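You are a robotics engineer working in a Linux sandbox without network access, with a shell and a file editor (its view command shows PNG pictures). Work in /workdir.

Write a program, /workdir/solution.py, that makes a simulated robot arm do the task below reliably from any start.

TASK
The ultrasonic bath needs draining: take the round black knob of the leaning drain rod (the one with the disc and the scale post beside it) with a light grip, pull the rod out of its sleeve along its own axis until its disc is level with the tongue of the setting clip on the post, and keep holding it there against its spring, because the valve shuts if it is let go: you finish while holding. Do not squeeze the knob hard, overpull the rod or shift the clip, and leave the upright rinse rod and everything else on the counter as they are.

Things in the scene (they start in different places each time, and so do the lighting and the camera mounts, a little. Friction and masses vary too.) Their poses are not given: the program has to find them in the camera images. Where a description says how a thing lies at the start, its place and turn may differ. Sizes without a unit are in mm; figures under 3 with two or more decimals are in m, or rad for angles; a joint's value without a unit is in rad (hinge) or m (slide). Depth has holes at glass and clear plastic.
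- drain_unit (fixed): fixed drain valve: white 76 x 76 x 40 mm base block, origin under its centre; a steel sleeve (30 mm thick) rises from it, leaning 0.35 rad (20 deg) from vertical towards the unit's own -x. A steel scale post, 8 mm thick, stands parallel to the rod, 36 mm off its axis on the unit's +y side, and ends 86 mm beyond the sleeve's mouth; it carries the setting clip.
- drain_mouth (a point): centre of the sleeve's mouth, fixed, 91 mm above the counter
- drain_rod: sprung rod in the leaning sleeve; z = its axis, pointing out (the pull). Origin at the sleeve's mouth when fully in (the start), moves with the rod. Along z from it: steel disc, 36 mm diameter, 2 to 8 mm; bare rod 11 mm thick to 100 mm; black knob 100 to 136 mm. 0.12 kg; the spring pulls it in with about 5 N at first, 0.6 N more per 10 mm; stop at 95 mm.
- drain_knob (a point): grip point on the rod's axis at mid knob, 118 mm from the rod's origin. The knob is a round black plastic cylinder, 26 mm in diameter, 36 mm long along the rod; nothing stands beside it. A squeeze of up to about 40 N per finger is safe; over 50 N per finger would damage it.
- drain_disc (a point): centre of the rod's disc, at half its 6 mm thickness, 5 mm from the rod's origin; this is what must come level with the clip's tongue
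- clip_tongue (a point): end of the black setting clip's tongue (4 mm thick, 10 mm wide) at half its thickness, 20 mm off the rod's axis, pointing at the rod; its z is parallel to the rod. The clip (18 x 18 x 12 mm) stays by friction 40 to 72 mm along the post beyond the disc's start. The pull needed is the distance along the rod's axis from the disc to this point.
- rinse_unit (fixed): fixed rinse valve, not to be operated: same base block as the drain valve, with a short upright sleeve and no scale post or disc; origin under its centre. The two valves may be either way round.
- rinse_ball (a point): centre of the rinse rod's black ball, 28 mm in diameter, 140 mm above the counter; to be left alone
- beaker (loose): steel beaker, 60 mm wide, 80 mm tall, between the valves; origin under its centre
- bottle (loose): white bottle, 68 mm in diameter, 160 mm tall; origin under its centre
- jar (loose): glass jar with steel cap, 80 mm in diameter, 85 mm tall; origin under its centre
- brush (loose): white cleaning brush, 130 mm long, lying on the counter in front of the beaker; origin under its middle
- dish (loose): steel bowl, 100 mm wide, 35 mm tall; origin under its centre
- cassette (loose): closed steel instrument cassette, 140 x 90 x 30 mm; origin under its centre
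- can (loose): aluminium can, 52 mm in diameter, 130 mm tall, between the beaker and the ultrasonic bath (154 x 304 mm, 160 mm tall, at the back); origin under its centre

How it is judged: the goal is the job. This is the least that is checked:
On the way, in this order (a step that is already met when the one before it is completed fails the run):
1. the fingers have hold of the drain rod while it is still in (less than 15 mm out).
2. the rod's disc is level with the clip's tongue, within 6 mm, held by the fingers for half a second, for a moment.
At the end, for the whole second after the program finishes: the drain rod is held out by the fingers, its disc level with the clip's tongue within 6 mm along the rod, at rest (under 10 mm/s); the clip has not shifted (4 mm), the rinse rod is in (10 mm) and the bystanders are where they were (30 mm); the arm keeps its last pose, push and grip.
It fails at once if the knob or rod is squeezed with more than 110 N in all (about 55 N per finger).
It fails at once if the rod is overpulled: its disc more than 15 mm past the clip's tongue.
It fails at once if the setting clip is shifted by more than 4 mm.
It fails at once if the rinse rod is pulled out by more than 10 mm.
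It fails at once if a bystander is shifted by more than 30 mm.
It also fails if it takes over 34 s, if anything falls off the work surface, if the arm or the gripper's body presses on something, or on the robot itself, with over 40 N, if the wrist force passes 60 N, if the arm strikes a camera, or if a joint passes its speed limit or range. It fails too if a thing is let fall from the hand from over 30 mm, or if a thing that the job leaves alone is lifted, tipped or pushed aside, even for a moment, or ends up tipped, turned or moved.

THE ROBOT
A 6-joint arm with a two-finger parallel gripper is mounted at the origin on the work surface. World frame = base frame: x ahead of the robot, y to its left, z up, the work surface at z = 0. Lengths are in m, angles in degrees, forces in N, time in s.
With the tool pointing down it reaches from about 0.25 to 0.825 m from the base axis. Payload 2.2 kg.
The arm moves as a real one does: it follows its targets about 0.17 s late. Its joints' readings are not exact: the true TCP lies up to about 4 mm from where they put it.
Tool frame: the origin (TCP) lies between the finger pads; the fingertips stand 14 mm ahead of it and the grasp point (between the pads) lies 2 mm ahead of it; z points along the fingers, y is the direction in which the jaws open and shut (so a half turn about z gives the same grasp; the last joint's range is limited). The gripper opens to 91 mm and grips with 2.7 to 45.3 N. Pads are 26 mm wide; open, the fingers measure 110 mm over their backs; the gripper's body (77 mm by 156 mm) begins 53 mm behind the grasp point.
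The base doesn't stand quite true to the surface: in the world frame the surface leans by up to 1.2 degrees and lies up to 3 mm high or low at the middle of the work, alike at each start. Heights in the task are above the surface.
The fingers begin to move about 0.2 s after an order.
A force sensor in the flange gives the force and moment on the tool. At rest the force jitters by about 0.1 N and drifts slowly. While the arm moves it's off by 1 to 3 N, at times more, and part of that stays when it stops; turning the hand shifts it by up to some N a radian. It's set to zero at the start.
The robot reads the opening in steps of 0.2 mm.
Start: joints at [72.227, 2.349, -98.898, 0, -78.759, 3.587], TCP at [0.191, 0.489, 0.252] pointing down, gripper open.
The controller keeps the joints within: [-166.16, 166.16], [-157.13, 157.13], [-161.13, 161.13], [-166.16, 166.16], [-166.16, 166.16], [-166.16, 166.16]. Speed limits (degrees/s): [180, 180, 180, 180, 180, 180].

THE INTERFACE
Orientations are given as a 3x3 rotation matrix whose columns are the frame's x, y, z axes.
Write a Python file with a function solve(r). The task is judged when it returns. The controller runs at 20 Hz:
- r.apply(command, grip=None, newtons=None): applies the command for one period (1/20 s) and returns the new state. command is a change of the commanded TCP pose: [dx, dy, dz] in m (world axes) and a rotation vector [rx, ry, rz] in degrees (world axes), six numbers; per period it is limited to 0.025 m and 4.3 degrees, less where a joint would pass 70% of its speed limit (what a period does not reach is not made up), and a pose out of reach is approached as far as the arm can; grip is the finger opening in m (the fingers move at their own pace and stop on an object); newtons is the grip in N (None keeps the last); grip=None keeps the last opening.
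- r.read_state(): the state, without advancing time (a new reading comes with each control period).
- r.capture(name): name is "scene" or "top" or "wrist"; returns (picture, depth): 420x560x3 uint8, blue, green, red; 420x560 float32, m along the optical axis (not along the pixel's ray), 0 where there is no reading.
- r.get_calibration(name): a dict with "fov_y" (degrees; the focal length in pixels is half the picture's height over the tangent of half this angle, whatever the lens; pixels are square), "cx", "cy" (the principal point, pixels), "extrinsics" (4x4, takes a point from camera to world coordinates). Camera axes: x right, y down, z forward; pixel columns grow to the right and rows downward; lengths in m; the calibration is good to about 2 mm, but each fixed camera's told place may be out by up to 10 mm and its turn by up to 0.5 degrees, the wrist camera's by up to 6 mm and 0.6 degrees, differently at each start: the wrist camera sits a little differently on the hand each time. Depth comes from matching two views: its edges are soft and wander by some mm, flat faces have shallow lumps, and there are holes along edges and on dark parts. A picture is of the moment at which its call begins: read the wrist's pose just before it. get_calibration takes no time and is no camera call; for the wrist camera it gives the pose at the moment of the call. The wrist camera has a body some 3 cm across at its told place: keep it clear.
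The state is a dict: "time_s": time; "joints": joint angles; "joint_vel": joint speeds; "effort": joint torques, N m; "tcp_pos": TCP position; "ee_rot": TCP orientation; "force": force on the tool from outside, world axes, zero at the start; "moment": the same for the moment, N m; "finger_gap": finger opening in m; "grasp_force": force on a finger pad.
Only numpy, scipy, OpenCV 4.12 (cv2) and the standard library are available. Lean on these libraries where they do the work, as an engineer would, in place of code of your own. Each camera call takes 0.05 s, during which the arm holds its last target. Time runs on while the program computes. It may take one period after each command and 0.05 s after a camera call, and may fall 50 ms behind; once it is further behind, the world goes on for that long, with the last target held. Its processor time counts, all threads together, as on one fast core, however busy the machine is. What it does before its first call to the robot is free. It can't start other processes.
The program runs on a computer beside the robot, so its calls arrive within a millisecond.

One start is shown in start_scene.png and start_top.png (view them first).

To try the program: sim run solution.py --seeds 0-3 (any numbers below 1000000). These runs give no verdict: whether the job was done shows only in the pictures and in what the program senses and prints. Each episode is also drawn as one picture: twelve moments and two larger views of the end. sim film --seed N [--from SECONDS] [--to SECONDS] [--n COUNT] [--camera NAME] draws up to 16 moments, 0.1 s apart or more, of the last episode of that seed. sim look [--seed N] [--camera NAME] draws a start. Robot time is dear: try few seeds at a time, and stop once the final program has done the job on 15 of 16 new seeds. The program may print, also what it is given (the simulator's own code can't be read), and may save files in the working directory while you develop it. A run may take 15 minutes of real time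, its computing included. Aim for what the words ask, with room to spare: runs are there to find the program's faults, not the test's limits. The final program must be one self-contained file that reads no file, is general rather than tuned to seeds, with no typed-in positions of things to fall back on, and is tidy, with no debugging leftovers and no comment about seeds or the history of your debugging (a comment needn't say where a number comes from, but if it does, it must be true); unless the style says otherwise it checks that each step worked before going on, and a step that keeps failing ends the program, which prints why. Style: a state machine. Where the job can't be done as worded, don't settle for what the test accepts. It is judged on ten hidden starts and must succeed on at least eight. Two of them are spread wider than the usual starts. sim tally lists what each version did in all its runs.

View /workdir/start_scene.png

View /workdir/start_top.png

```bash
cd /workdir; ls -la; sim --help; nproc; python3 -V
```

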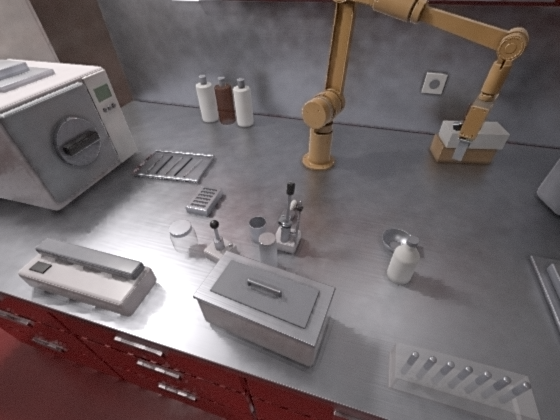

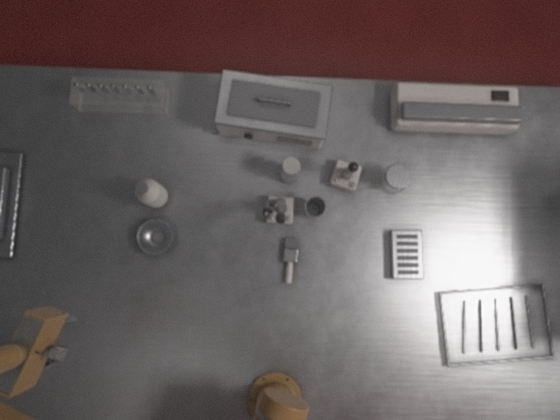

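```text
total 600
drwxr-xr-x  3 agent agent   4096 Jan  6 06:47 .
drwxr-xr-x 23 root  root    4096 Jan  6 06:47 ..
drwxr-xr-x  2 agent agent   4096 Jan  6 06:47 pics
-rw-r--r--  1 agent agent 315482 Jan  1  1970 start_scene.png
-rw-r--r--  1 agent agent 278644 Jan  1  1970 start_top.png
usage: sim [-h] {run,look,film,tally} ...

positional arguments:
  {run,look,film,tally}

options:
  -h, --help            show this help message and exit
4
Python 3.13.15
```

```bash
cd /workdir; for c in run look film tally; do sim $c --help; done; cat > cap.py <<'E'
import numpy as np, pickle, time
def solve(r):
    d={}
    for n in ("scene","top","wrist"):
        c=r.get_calibration(n); d[n]=(r.capture(n),c); print(n,c)
    d['s']=r.read_state(); print(d['s'])
    pickle.dump(d,open('/workdir/data/cap_%d.pkl'%(time.time()*1000),'wb'))
E
mkdir data; sim run cap.py --seeds 0-3; ls data pics
```

```text
usage: sim run [-h] [--seeds SEEDS] [--film] program

positional arguments:
  program

options:
  -h, --help     show this help message and exit
  --seeds SEEDS
  --film
usage: sim look [-h] [--seed SEED] [--camera CAMERA]

options:
  -h, --help       show this help message and exit
  --seed SEED
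  --camera CAMERA
usage: sim film [-h] [--seed SEED] [--from START] [--to STOP] [--n N]
                [--camera CAMERA]

options:
  -h, --help       show this help message and exit
  --seed SEED
  --from START
  --to STOP
  --n N
  --camera CAMERA
usage: sim tally [-h] [program]

positional arguments:
  program

options:
  -h, --help  show this help message and exit
seed 0: ran (1.45 s)
  peaks (forces smoothed over 0.04 s; joint_speed as a share of its limit): {'wrist_N': 0.02, 'joint_speed': 0.0}
  printed:
    scene {'fov_y': 72.07986684044448, 'cx': 283.4014058434188, 'cy': 215.3399264002148, 'extrinsics': array([[-0.30349464,  0.64891241, -0.69771318,  1.13868314],
           [ 0.95238228,  0.22911631, -0.2011808 ,  0.19235227],
           [ 0.02930876, -0.72554696, -0.68754825,  0.73249908],
           [ 0.        ,  0.        ,  0.        ,  1.        ]])}
    top {'fov_y': 51.12469327317622, 'cx': 281.52638673720423, 'cy': 208.0620448341052, 'extrinsics': array([[-0.01016849, -0.9908778 ,  0.13437929,  0.39147277],
           [-0.99977588,  0.01257002,  0.01703492, -0.01835151],
           [-0.01856868, -0.13417595, -0.99078354,  1.26678204],
           [ 0.        ,  0.        ,  0.        ,  1.        ]])}
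    wrist {'fov_y': 53.32251767794682, 'cx': 285.5622879233009, 'cy': 207.0441683385733, 'extrinsics': array([[ 0.93135833, -0.35033267, -0.09919016,  0.21013584],
           [-0.36410254, -0.89537708, -0.25637713,  0.56164369],
           [ 0.00100468,  0.27489436, -0.96147391,  0.38911578],
           [ 0.        ,  0.        ,  0.        ,  1.        ]])}
    {'time_s': 0.15, 'joints': array([ 7.22276777e+01,  2.38600682e+00, -9.89529093e+01,  8.00961080e-03,
           -7.87581025e+01,  3.58666522e+00]), 'joint_vel': array([-0.04636129, -0.01765701, -0.02773911, -0.00382703, -0.05312045,
            0.00157539]), 'effort': array([ -0.04452144, -14.12284541,  17.80882073,  -0.45570061,
            -0.02262066,   0.0260522 ]), 'tcp_pos': array([0.19105221, 0.48858664, 0.25163347]), 'ee_rot': array([[ 3.64235179e-01,  9.31306778e-01, -6.47420966e-04],
           [ 9.31305454e-01, -3.64235753e-01, -1.57063154e-03],
           [-1.69855366e-03, -3.08674169e-05, -9.99998557e-01]]), 'force': array([-0.01003874,  0.12449398, -0.13833295]), 'moment': array([-0.00098312,  0.00315655, -0.00481804]), 'grasp_force': 0.0, 'finger_gap': 0.091304}
seed 1: ran (1.45 s)
  peaks (forces smoothed over 0.04 s; joint_speed as a share of its limit): {'wrist_N': 0.02, 'joint_speed': 0.0}
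  printed:
    scene {'fov_y': 72.07986684044448, 'cx': 283.4014058434188, 'cy': 215.3399264002148, 'extrinsics': array([[-0.25989842,  0.64399122, -0.71953327,  1.1432139 ],
           [ 0.96522335,  0.19503519, -0.17408378,  0.17296096],
           [ 0.02822588, -0.73975441, -0.6722847 ,  0.68989525],
           [ 0.        ,  0.        ,  0.        ,  1.        ]])}
    top {'fov_y': 51.12469327317622, 'cx': 281.52638673720423, 'cy': 208.0620448341052, 'extrinsics': array([[-0.01984834, -0.98942675,  0.14366891,  0.36901672],
           [-0.99945401,  0.02343194,  0.02329446, -0.00663159],
           [-0.02641461, -0.14312811, -0.98935161,  1.28490151],
           [ 0.        ,  0.        ,  0.        ,  1.        ]])}
    wrist {'fov_y': 53.32251767794682, 'cx': 285.5622879233009, 'cy': 207.0441683385733, 'extrinsics': array([[ 0.93135833, -0.35033267, -0.09919016,  0.21013774],
           [-0.36410254, -0.89537708, -0.25637713,  0.56164258],
           [ 0.00100468,  0.27489436, -0.96147391,  0.38911174],
           [ 0.        ,  0.        ,  0.        ,  1.        ]])}
    {'time_s': 0.15, 'joints': array([ 7.22269924e+01,  2.38536806e+00, -9.89527870e+01,  7.65662196e-03,
           -7.87578683e+01,  3.58692642e+00]), 'joint_vel': array([-0.02144183,  0.00689371,  0.03296165, -0.08951396, -0.0491466 ,
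            0.0090571 ]), 'effort': array([-1.62031854e-02, -1.40813378e+01,  1.78499262e+01, -4.44866402e-01,
           -3.20205069e-02, -2.66276100e-02]), 'tcp_pos': array([0.19106031, 0.48858576, 0.25164065]), 'ee_rot': array([[ 3.64249453e-01,  9.31301203e-01, -6.36383133e-04],
           [ 9.31299904e-01, -3.64250008e-01, -1.55592682e-03],
           [-1.68083908e-03, -2.59180581e-05, -9.99998587e-01]]), 'force': array([ 0.13486086, -0.03105379, -0.00729301]), 'moment': array([-0.00120884, -0.00352593,  0.00666186]), 'grasp_force': 0.0, 'finger_gap': 0.091304}
seed 2: ran (1.45 s)
  peaks (forces smoothed over 0.04 s; joint_speed as a share of its limit): {'wrist_N': 0.02, 'joint_speed': 0.0}
  printed:
    scene {'fov_y': 72.07986684044448, 'cx': 283.4014058434188, 'cy': 215.3399264002148, 'extrinsics': array([[-0.31004833,  0.64395433, -0.69942323,  1.15671261],
           [ 0.95070734,  0.21391634, -0.22448908,  0.20209664],
           [ 0.00505734, -0.73454927, -0.67853651,  0.71449798],
           [ 0.        ,  0.        ,  0.        ,  1.        ]])}
    top {'fov_y': 51.12469327317622, 'cx': 281.52638673720423, 'cy': 208.0620448341052, 'extrinsics': array([[ 0.01383435, -0.98994609,  0.14076702,  0.38395107],
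           [-0.99988799, -0.01450041, -0.00370701,  0.0082108 ],
           [ 0.00571092, -0.14069997, -0.99003581,  1.29498329],
           [ 0.        ,  0.        ,  0.        ,  1.        ]])}
    wrist {'fov_y': 53.32251767794682, 'cx': 285.5622879233009, 'cy': 207.0441683385733, 'extrinsics': array([[ 0.93135833, -0.35033267, -0.09919016,  0.2101384 ],
           [-0.36410254, -0.89537708, -0.25637713,  0.56164894],
           [ 0.00100468,  0.27489436, -0.96147391,  0.38910491],
           [ 0.        ,  0.        ,  0.        ,  1.        ]])}
    {'time_s': 0.15, 'joints': array([ 7.22277669e+01,  2.38556684e+00, -9.89524005e+01,  7.27622462e-03,
           -7.87575880e+01,  3.58655472e+00]), 'joint_vel': array([ 0.12043038,  0.0125739 , -0.06531882,  0.04241411,  0.00328415,
            0.03613293]), 'effort': array([-8.44262703e-02, -1.40862674e+01,  1.77681581e+01, -4.54181789e-01,
           -2.95972557e-02,  1.19298980e-04]), 'tcp_pos': array([0.19105674, 0.48859166, 0.25164254]), 'ee_rot': array([[ 3.64229623e-01,  9.31308965e-01, -6.27667543e-04],
           [ 9.31307675e-01, -3.64230163e-01, -1.55014407e-03],
           [-1.67227852e-03, -1.99432119e-05, -9.99998602e-01]]), 'force': array([-0.11212158,  0.01903923,  0.02918794]), 'moment': array([-0.00193525, -0.008028  ,  0.00348656]), 'grasp_force': 0.0, 'finger_gap': 0.091304}
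seed 3: ran (1.45 s)
  peaks (forces smoothed over 0.04 s; joint_speed as a share of its limit): {'wrist_N': 0.02, 'joint_speed': 0.0}
  printed:
    scene {'fov_y': 72.07986684044448, 'cx': 283.4014058434188, 'cy': 215.3399264002148, 'extrinsics': array([[-0.29646644,  0.64892339, -0.70071826,  1.15723775],
           [ 0.95497348,  0.21029522, -0.20928826,  0.18753072],
           [ 0.01154566, -0.7312143 , -0.68205011,  0.71576944],
           [ 0.        ,  0.        ,  0.        ,  1.        ]])}
    top {'fov_y': 51.12469327317622, 'cx': 281.52638673720423, 'cy': 208.0620448341052, 'extrinsics': array([[ 0.02344994, -0.99378174,  0.1088483 ,  0.39651537],
           [-0.99939902, -0.02052269,  0.02793594, -0.00833644],
           [-0.02552837, -0.10943798, -0.99366575,  1.29471853],
           [ 0.        ,  0.        ,  0.        ,  1.        ]])}
    wrist {'fov_y': 53.32251767794682, 'cx': 285.5622879233009, 'cy': 207.0441683385733, 'extrinsics': array([[ 0.93135833, -0.35033267, -0.09919016,  0.21013628],
           [-0.36410254, -0.89537708, -0.25637713,  0.56164516],
           [ 0.00100468,  0.27489436, -0.96147391,  0.38911351],
           [ 0.        ,  0.        ,  0.        ,  1.        ]])}
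    {'time_s': 0.15, 'joints': array([ 7.22278705e+01,  2.38684475e+00, -9.89526569e+01,  7.15124503e-03,
           -7.87577937e+01,  3.58607640e+00]), 'joint_vel': array([-0.02508397, -0.02812227, -0.02055316, -0.02519331, -0.00272729,
            0.03909133]), 'effort': array([-6.75676826e-03, -1.40692253e+01,  1.78550309e+01, -4.53170112e-01,
           -5.25204457e-02,  3.32055510e-03]), 'tcp_pos': array([0.19105562, 0.48858926, 0.25162869]), 'ee_rot': array([[ 3.64219751e-01,  9.31312821e-01, -6.34896940e-04],
           [ 9.31311481e-01, -3.64220304e-01, -1.57971754e-03],
           [-1.70245355e-03, -1.59224811e-05, -9.99998551e-01]]), 'force': array([ 0.03833815, -0.08092437, -0.20677584]), 'moment': array([-0.00092445,  0.00010387, -0.00617613]), 'grasp_force': 0.0, 'finger_gap': 0.091304}
4 run
data:
cap_1799218065127.pkl
cap_1799218065194.pkl
cap_1799218065232.pkl
cap_1799218065240.pkl

pics:
```

```bash
cd /workdir; cat > vis.py <<'E'
import numpy as np, pickle, cv2, glob
def cloud(dep,c):
    f=210/np.tan(np.radians(c['fov_y'])/2)
    v,u=np.mgrid[:420,:560]
    P=np.stack([(u-c['cx'])/f*dep,(v-c['cy'])/f*dep,dep],-1)
    T=c['extrinsics']; return P@T[:3,:3].T+T[:3,3]
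def proj(p,c):
    f=210/np.tan(np.radians(c['fov_y'])/2);T=c['extrinsics']
    q=(np.asarray(p)-T[:3,3])@T[:3,:3]
    return np.stack([q[...,0]/q[...,2]*f+c['cx'],q[...,1]/q[...,2]*f+c['cy']],-1)
def hm(dep,c,lo=-.02,hi=.24):
    z=cloud(dep,c)[...,2]
    im=cv2.applyColorMap(np.clip((z-lo)/(hi-lo)*255,0,255).astype(np.uint8),cv2.COLORMAP_TURBO); im[dep==0]=0
    return im
if __name__=="__main__":
    rows=[]
    for fn in sorted(glob.glob('data/cap_*')):
        d=pickle.load(open(fn,'rb')); row=[]
        for n in('scene','top'):
            (im,dep),c=d[n]; u,v=proj([.52,0,.08],c).astype(int)
            for I in (im,hm(dep,c)):
                row.append(cv2.resize(I[v-60:v+60,u-80:u+80],None,fx=3,fy=3,interpolation=cv2.INTER_CUBIC))
        rows.append(np.hstack(row))
    cv2.imwrite('pics/a.png',np.vstack(rows))
    (im,dep),c=d['wrist']; cv2.imwrite('pics/b.png',np.hstack([im,hm(dep,c)]))
    s=d['s'];T=np.eye(4);T[:3,:3]=s['ee_rot'];T[:3,3]=s['tcp_pos'];print(np.linalg.inv(T)@c['extrinsics'])
E
python3 vis.py; ls pics
```

View /workdir/pics/a.png

View /workdir/pics/b.png

```text
[[ 1.41080340e-04 -9.61939961e-01 -2.73260848e-01  7.47558405e-02]
 [ 9.99999454e-01 -1.47330726e-04  1.03492168e-03 -8.84151001e-03]
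 [-1.03579224e-03 -2.73260844e-01  9.61939415e-01 -1.37609216e-01]
 [ 0.00000000e+00  0.00000000e+00  0.00000000e+00  1.00000000e+00]]
a.png
b.png
```

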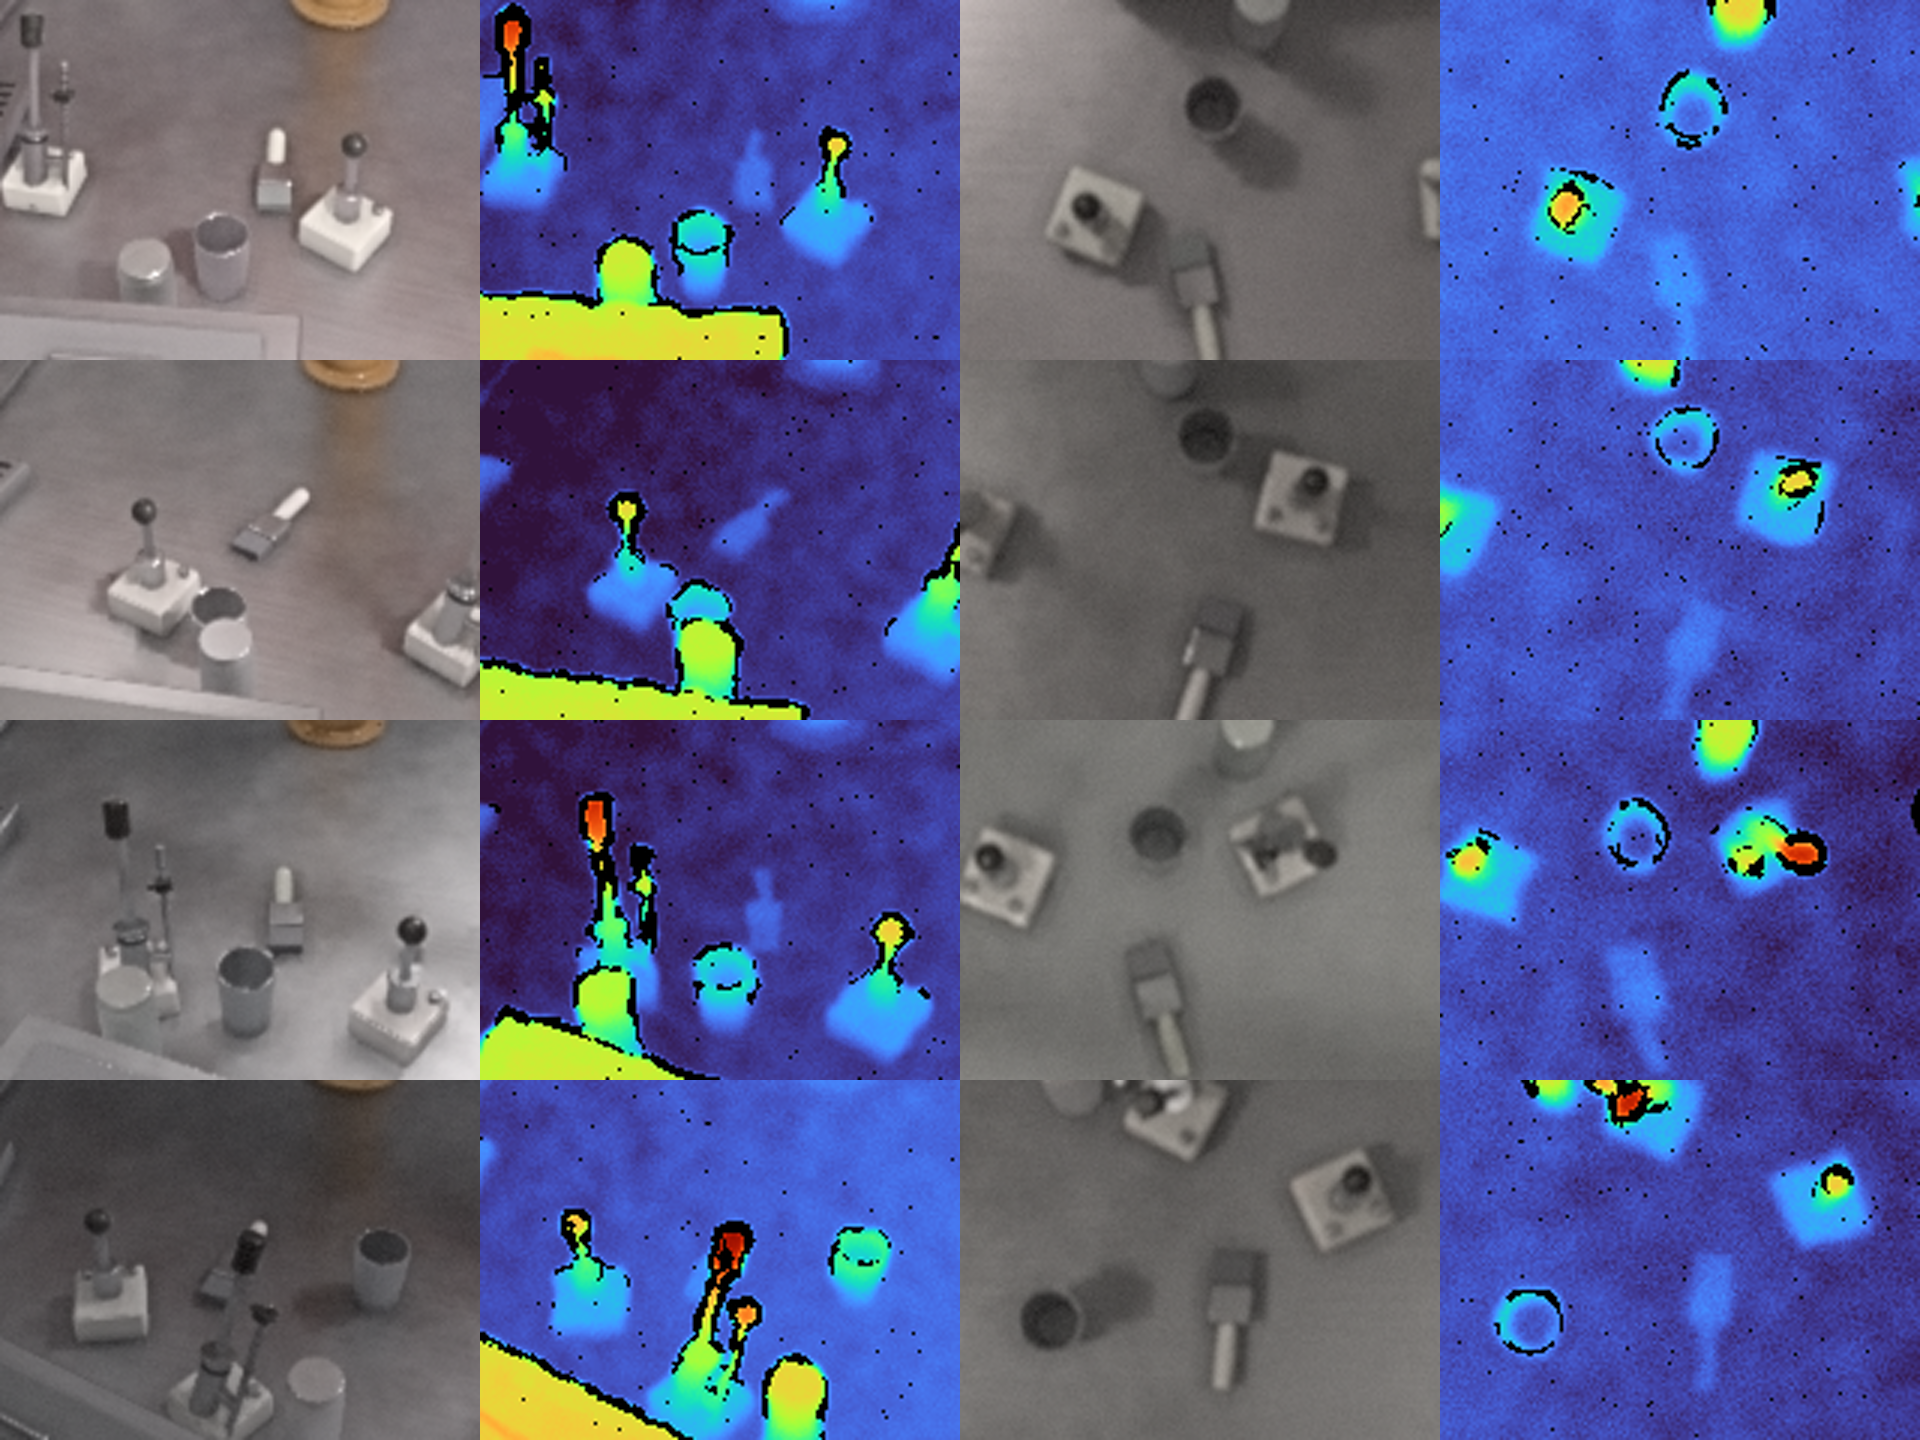

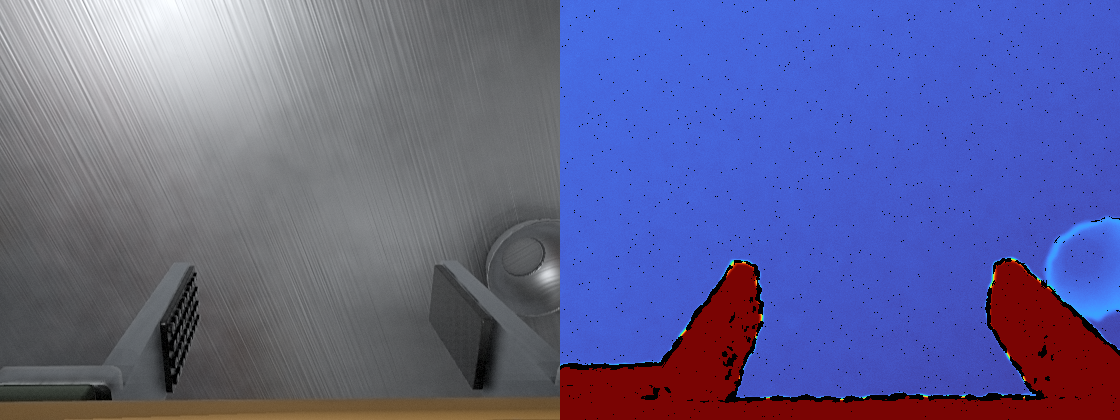

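```bash
cd /workdir; cat > t1.py <<'E'
from vis import *
from scipy import ndimage
from scipy.optimize import least_squares
for fn in sorted(glob.glob('data/cap_*')):
    d=pickle.load(open(fn,'rb'))
    for n in('scene','top'):
        (im,dep),c=d[n]; P=cloud(dep,c)
        rr=np.hypot(P[...,0],P[...,1])
        ok=(dep>0)&(rr>.25)&(rr<.85)&(P[...,0]>.15)&(abs(P[...,1])<.5)
        q=P[ok&(abs(P[...,2])<.035)][::20]
        A=np.c_[q[:,:2],np.ones(len(q))]
        pl=least_squares(lambda p:A@p-q[:,2],[0,0,0],loss='cauchy',f_scale=.003).x
        h=P[...,2]-P[...,:2]@pl[:2]-pl[2]
        print(n,pl.round(4),np.median(abs(A@pl-q[:,2])).round(4))
        lab,k=ndimage.label(ok&(h>.178),np.ones((3,3)))
        for i in range(1,k+1):
            m=lab==i
            if m.sum()<5: continue
            print('   ',m.sum(),np.median(P[m],0).round(3),np.ptp(P[m],axis=0).round(3),h[m].max().round(3),np.median(im[m]), np.median(im[ok]))
E
python3 t1.py
```

```text
scene [ 0.0025  0.0176 -0.0055] 0.0018
    1992 [0.212 0.474 0.435] [0.124 0.058 0.368] 0.562 137.0 137.0
    47 [ 0.486 -0.245  0.192] [0.031 0.02  0.034] 0.213 74.0 137.0
top [0.0005 0.0146 0.0101] 0.0025
    80 [ 0.472 -0.256  0.21 ] [0.02  0.026 0.037] 0.219 46.0 99.0
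    3538 [0.202 0.461 0.418] [0.119 0.069 0.362] 0.56 68.0 99.0
scene [ 0.0005  0.0283 -0.0109] 0.0017
    1878 [0.206 0.478 0.421] [0.119 0.052 0.346] 0.564 104.0 134.0
    49 [0.491 0.247 0.204] [0.023 0.016 0.036] 0.219 54.0 134.0
top [ 0.0028  0.0215 -0.0001] 0.0026
    38 [0.501 0.245 0.211] [0.016 0.019 0.036] 0.22 44.0 94.0
    3073 [0.212 0.471 0.412] [0.125 0.056 0.325] 0.521 67.0 94.0
    11 [0.156 0.497 0.275] [0.007 0.009 0.029] 0.273 51.0 94.0
scene [ 0.0016  0.0244 -0.0096] 0.0017
    2037 [0.212 0.471 0.444] [0.127 0.057 0.344] 0.562 78.0 135.0
    5 [0.15  0.451 0.551] [0.001 0.003 0.007] 0.554 73.0 135.0
    72 [ 0.563 -0.11   0.192] [0.039 0.026 0.042] 0.221 36.0 135.0
top [-0.0022  0.0287 -0.0029] 0.0028
    65 [ 0.543 -0.1    0.195] [0.019 0.029 0.041] 0.22 56.0 112.0
    2974 [0.198 0.478 0.411] [0.11  0.048 0.324] 0.541 80.0 112.0
scene [-0.0057  0.0263  0.0103] 0.0016
    2136 [0.21  0.472 0.457] [0.125 0.062 0.353] 0.561 52.0 91.0
    53 [0.631 0.044 0.22 ] [0.039 0.018 0.045] 0.223 40.0 91.0
    5 [0.634 0.031 0.195] [0.014 0.007 0.016] 0.2 30.0 91.0
top [-0.0004  0.0211 -0.002 ] 0.0026
    46 [0.64  0.042 0.206] [0.024 0.02  0.037] 0.219 73.0 102.0
    3162 [0.214 0.47  0.407] [0.129 0.057 0.313] 0.495 69.0 102.0
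```

```bash
cd /workdir; cat > explore.py <<'E'
import numpy as np, pickle, time, cv2
from scipy import ndimage
from scipy.optimize import least_squares
from scipy.spatial import cKDTree
from scipy.spatial.transform import Rotation as Rot
LEAN=.35
def cloud(dep,c):
    f=210/np.tan(np.radians(c['fov_y'])/2)
    v,u=np.mgrid[:420,:560]
    P=np.stack([(u-c['cx'])/f*dep,(v-c['cy'])/f*dep,dep],-1)
    T=c['extrinsics']; return P@T[:3,:3].T+T[:3,3]
def axis(y): return np.array([-np.sin(LEAN)*np.cos(y),-np.sin(LEAN)*np.sin(y),np.cos(LEAN)])
def coarse(d):
    ks=[];sc=0;yaws=np.radians(np.arange(-180,180,4))
    for n in('scene','top'):
        (im,dep),c=d[n]; P=cloud(dep,c)
        rr=np.hypot(P[...,0],P[...,1])
        ok=(dep>0)&(rr>.25)&(rr<.85)&(P[...,0]>.28)&(abs(P[...,1])<.5)
        q=P[ok&(abs(P[...,2])<.035)][::40]
        A=np.c_[q[:,:2],np.ones(len(q))]
        pl=least_squares(lambda p:A@p-q[:,2],[0,0,0],loss='cauchy',f_scale=.003).x
        h=P[...,2]-P[...,:2]@pl[:2]-pl[2]
        lab,k=ndimage.label(ok&(h>.178),np.ones((3,3)))
        m=lab==1+np.argmax(np.bincount(lab.ravel())[1:])
        k=np.median(P[m],0);ks.append(k)
        Q=np.c_[P[ok][:,:2]-k[:2],h[ok]];Q=Q[(np.hypot(Q[:,0],Q[:,1])<.13)&(Q[:,2]>.02)]
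        t=cKDTree(Q)
        sc=sc+np.array([np.minimum(t.query(np.array([0,0,.202])-np.outer(np.linspace(.04,.165,12),axis(y)))[0],.03).mean() for y in yaws])
    return np.mean(ks,0),yaws[np.argmin(sc)]
log=[]
def move(r,p,R,v=.3,w=50):
    for it in range(2):
        s=r.read_state();p0=s['tcp_pos'];rv=Rot.from_matrix(R@s['ee_rot'].T).as_rotvec(degrees=True)
        n=int(max(np.linalg.norm(p-p0)/v,np.linalg.norm(rv)/w)*20*1.5)+3
        t=np.linspace(0,1,n+1);u=np.diff(t*t*(3-2*t))
        for a in u: log.append(r.apply(np.r_[(p-p0)*a,rv*a]))
        for i in range(8): log.append(r.apply(np.zeros(6)))
        print(it,n,(log[-1]['tcp_pos']-p).round(4),log[-1]['joints'].round(0),log[-1]['force'].round(1))
        if np.linalg.norm(log[-1]['tcp_pos']-p)<.003:break
def solve(r):
    d={}
    for n in ("scene","top"):
        c=r.get_calibration(n); d[n]=(r.capture(n),c)
    k,y=coarse(d);print(k,np.degrees(y),r.read_state()['time_s'])
    k[2]=.202;d['k']=k;d['yaw']=y
    s=r.read_state()
    move(r,s['tcp_pos']+[0.05,0,.07],s['ee_rot'])
    d['w']=[]
    for tilt,dx,dz in((0,.06,.08),(15,.03,.06),(30,.03,.06)):
        R=Rot.from_euler('ZY',[y,np.radians(tilt)]).as_matrix()@np.diag([1,-1,-1])
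        move(r,k+R@[dx,0,-dz],R)
        c=r.get_calibration('wrist');d['w'].append((r.capture('wrist'),c,r.read_state()))
    d['log']=log
    pickle.dump(d,open('/workdir/data/ex_%d.pkl'%(k[0]*1e4),'wb'))
if __name__=="__main__":
    import glob
    for fn in sorted(glob.glob('data/cap_*')):
        k,y=coarse(pickle.load(open(fn,'rb')));print(k,np.degrees(y))
E
python3 explore.py; sim run explore.py --seeds 3-6; cat > t2.py <<'E'
from vis import *
rows=[]
for fn in sorted(glob.glob('data/ex_*')):
    d=pickle.load(open(fn,'rb'))
    rows.append(np.hstack([w[0][0] for w in d['w']]+[hm(d['w'][1][0][1],d['w'][1][1])]))
cv2.imwrite('pics/a.png',np.vstack(rows))
E
python3 t2.py
```

View /workdir/pics/a.png

```text
[ 0.4790586  -0.25062921  0.20096439] -12.000000000000002
[0.49563763 0.24597179 0.20758964] -36.0
[ 0.55297129 -0.10492561  0.193704  ] 44.0
[0.63521362 0.04261434 0.21319826] -40.0
seed 3: ran (9.05 s)
  peaks (forces smoothed over 0.04 s; joint_speed as a share of its limit): {'wrist_N': 0.87, 'joint_speed': 0.23}
  printed:
    [ 0.4790586  -0.25062921  0.20096439] -12.000000000000002 0.1
    0 11 [-0.0003  0.0003  0.0005] [ 67.   4. -89.   0. -87.  -1.] [-0.1 -0.2 -2. ]
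    0 83 [0.0006 0.0003 0.0005] [-23.  12. -85.   0. -83. -11.] [ 0.3 -1.7 -1.1]
    0 12 [-0.0003 -0.0008  0.0004] [-22.  22. -78.  -3. -95. -10.] [ 0.2 -0.9 -0.1]
    0 12 [0.0001 0.0003 0.0001] [ -21.   35.  -65.   -5. -110.   -9.] [-0.1 -1.9 -1.2]
seed 4: ran (7.45 s)
  peaks (forces smoothed over 0.04 s; joint_speed as a share of its limit): {'wrist_N': 0.87, 'joint_speed': 0.18}
  printed:
    [0.54866888 0.221339   0.20824418] -12.000000000000002 0.1
    0 11 [-0.0003  0.0003  0.0005] [ 67.   4. -89.   0. -87.  -1.] [ 1.4  1.1 -0. ]
    0 51 [0.0003 0.0005 0.0005] [ 22.  19. -77.   0. -84.  34.] [ 0.7  4.2 -0. ]
    0 12 [ 0.0002 -0.0004  0.0004] [ 19.  27. -70.   8. -96.  31.] [2.  3.8 0.3]
    0 12 [-0.0001  0.0001  0.0001] [  16.   40.  -56.   15. -111.   30.] [2.  3.9 0.3]
seed 5: ran (9.0 s, 0.05 s of it while the program computed)
  peaks (forces smoothed over 0.04 s; joint_speed as a share of its limit): {'wrist_N': 0.87, 'joint_speed': 0.21}
  printed:
    [ 0.58555    -0.18156373  0.20079743] 0.0 0.15
    0 11 [-0.0003  0.0003  0.0005] [ 67.   4. -89.   0. -87.  -1.] [ 0.2 -1.1  0.2]
    0 81 [0.0005 0.0004 0.0004] [-13.  23. -71.   0. -86. -13.] [ 3.6 -1.3 -0.7]
    0 12 [-0.0002 -0.001   0.0005] [-12.  33. -63.  -3. -99. -12.] [ 4.  -0.7 -0.6]
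    0 12 [0.0001 0.0004 0.0001] [ -11.   47.  -46.   -6. -116.  -12.] [ 4.3 -0.9 -1.6]
seed 6: ran (7.8 s)
  peaks (forces smoothed over 0.04 s; joint_speed as a share of its limit): {'wrist_N': 0.87, 'joint_speed': 0.19}
  printed:
    [0.51953991 0.05904707 0.20803355] -20.0 0.1
    0 11 [-0.0003  0.0003  0.0005] [ 67.   4. -89.   0. -87.  -1.] [-0.5  0.1  0. ]
    0 59 [0.0003 0.0004 0.0004] [  7.   9. -88.   0. -83.  27.] [ 1.3 -3.5  0.1]
    0 11 [ 0.0005 -0.0005  0.0004] [  5.  18. -82.   6. -94.  24.] [ 0.3 -3.6 -0.2]
    0 12 [-0.0003  0.0001  0.    ] [   2.   30.  -70.   11. -108.   23.] [-0.1 -3.5 -1.1]
seed 3 drawn, picture: /workdir/pics/film_8_3.png
seed 4 drawn, picture: /workdir/pics/film_8_4.png
seed 5 drawn, picture: /workdir/pics/film_8_5.png
seed 6 drawn, picture: /workdir/pics/film_8_6.png
4 run
```

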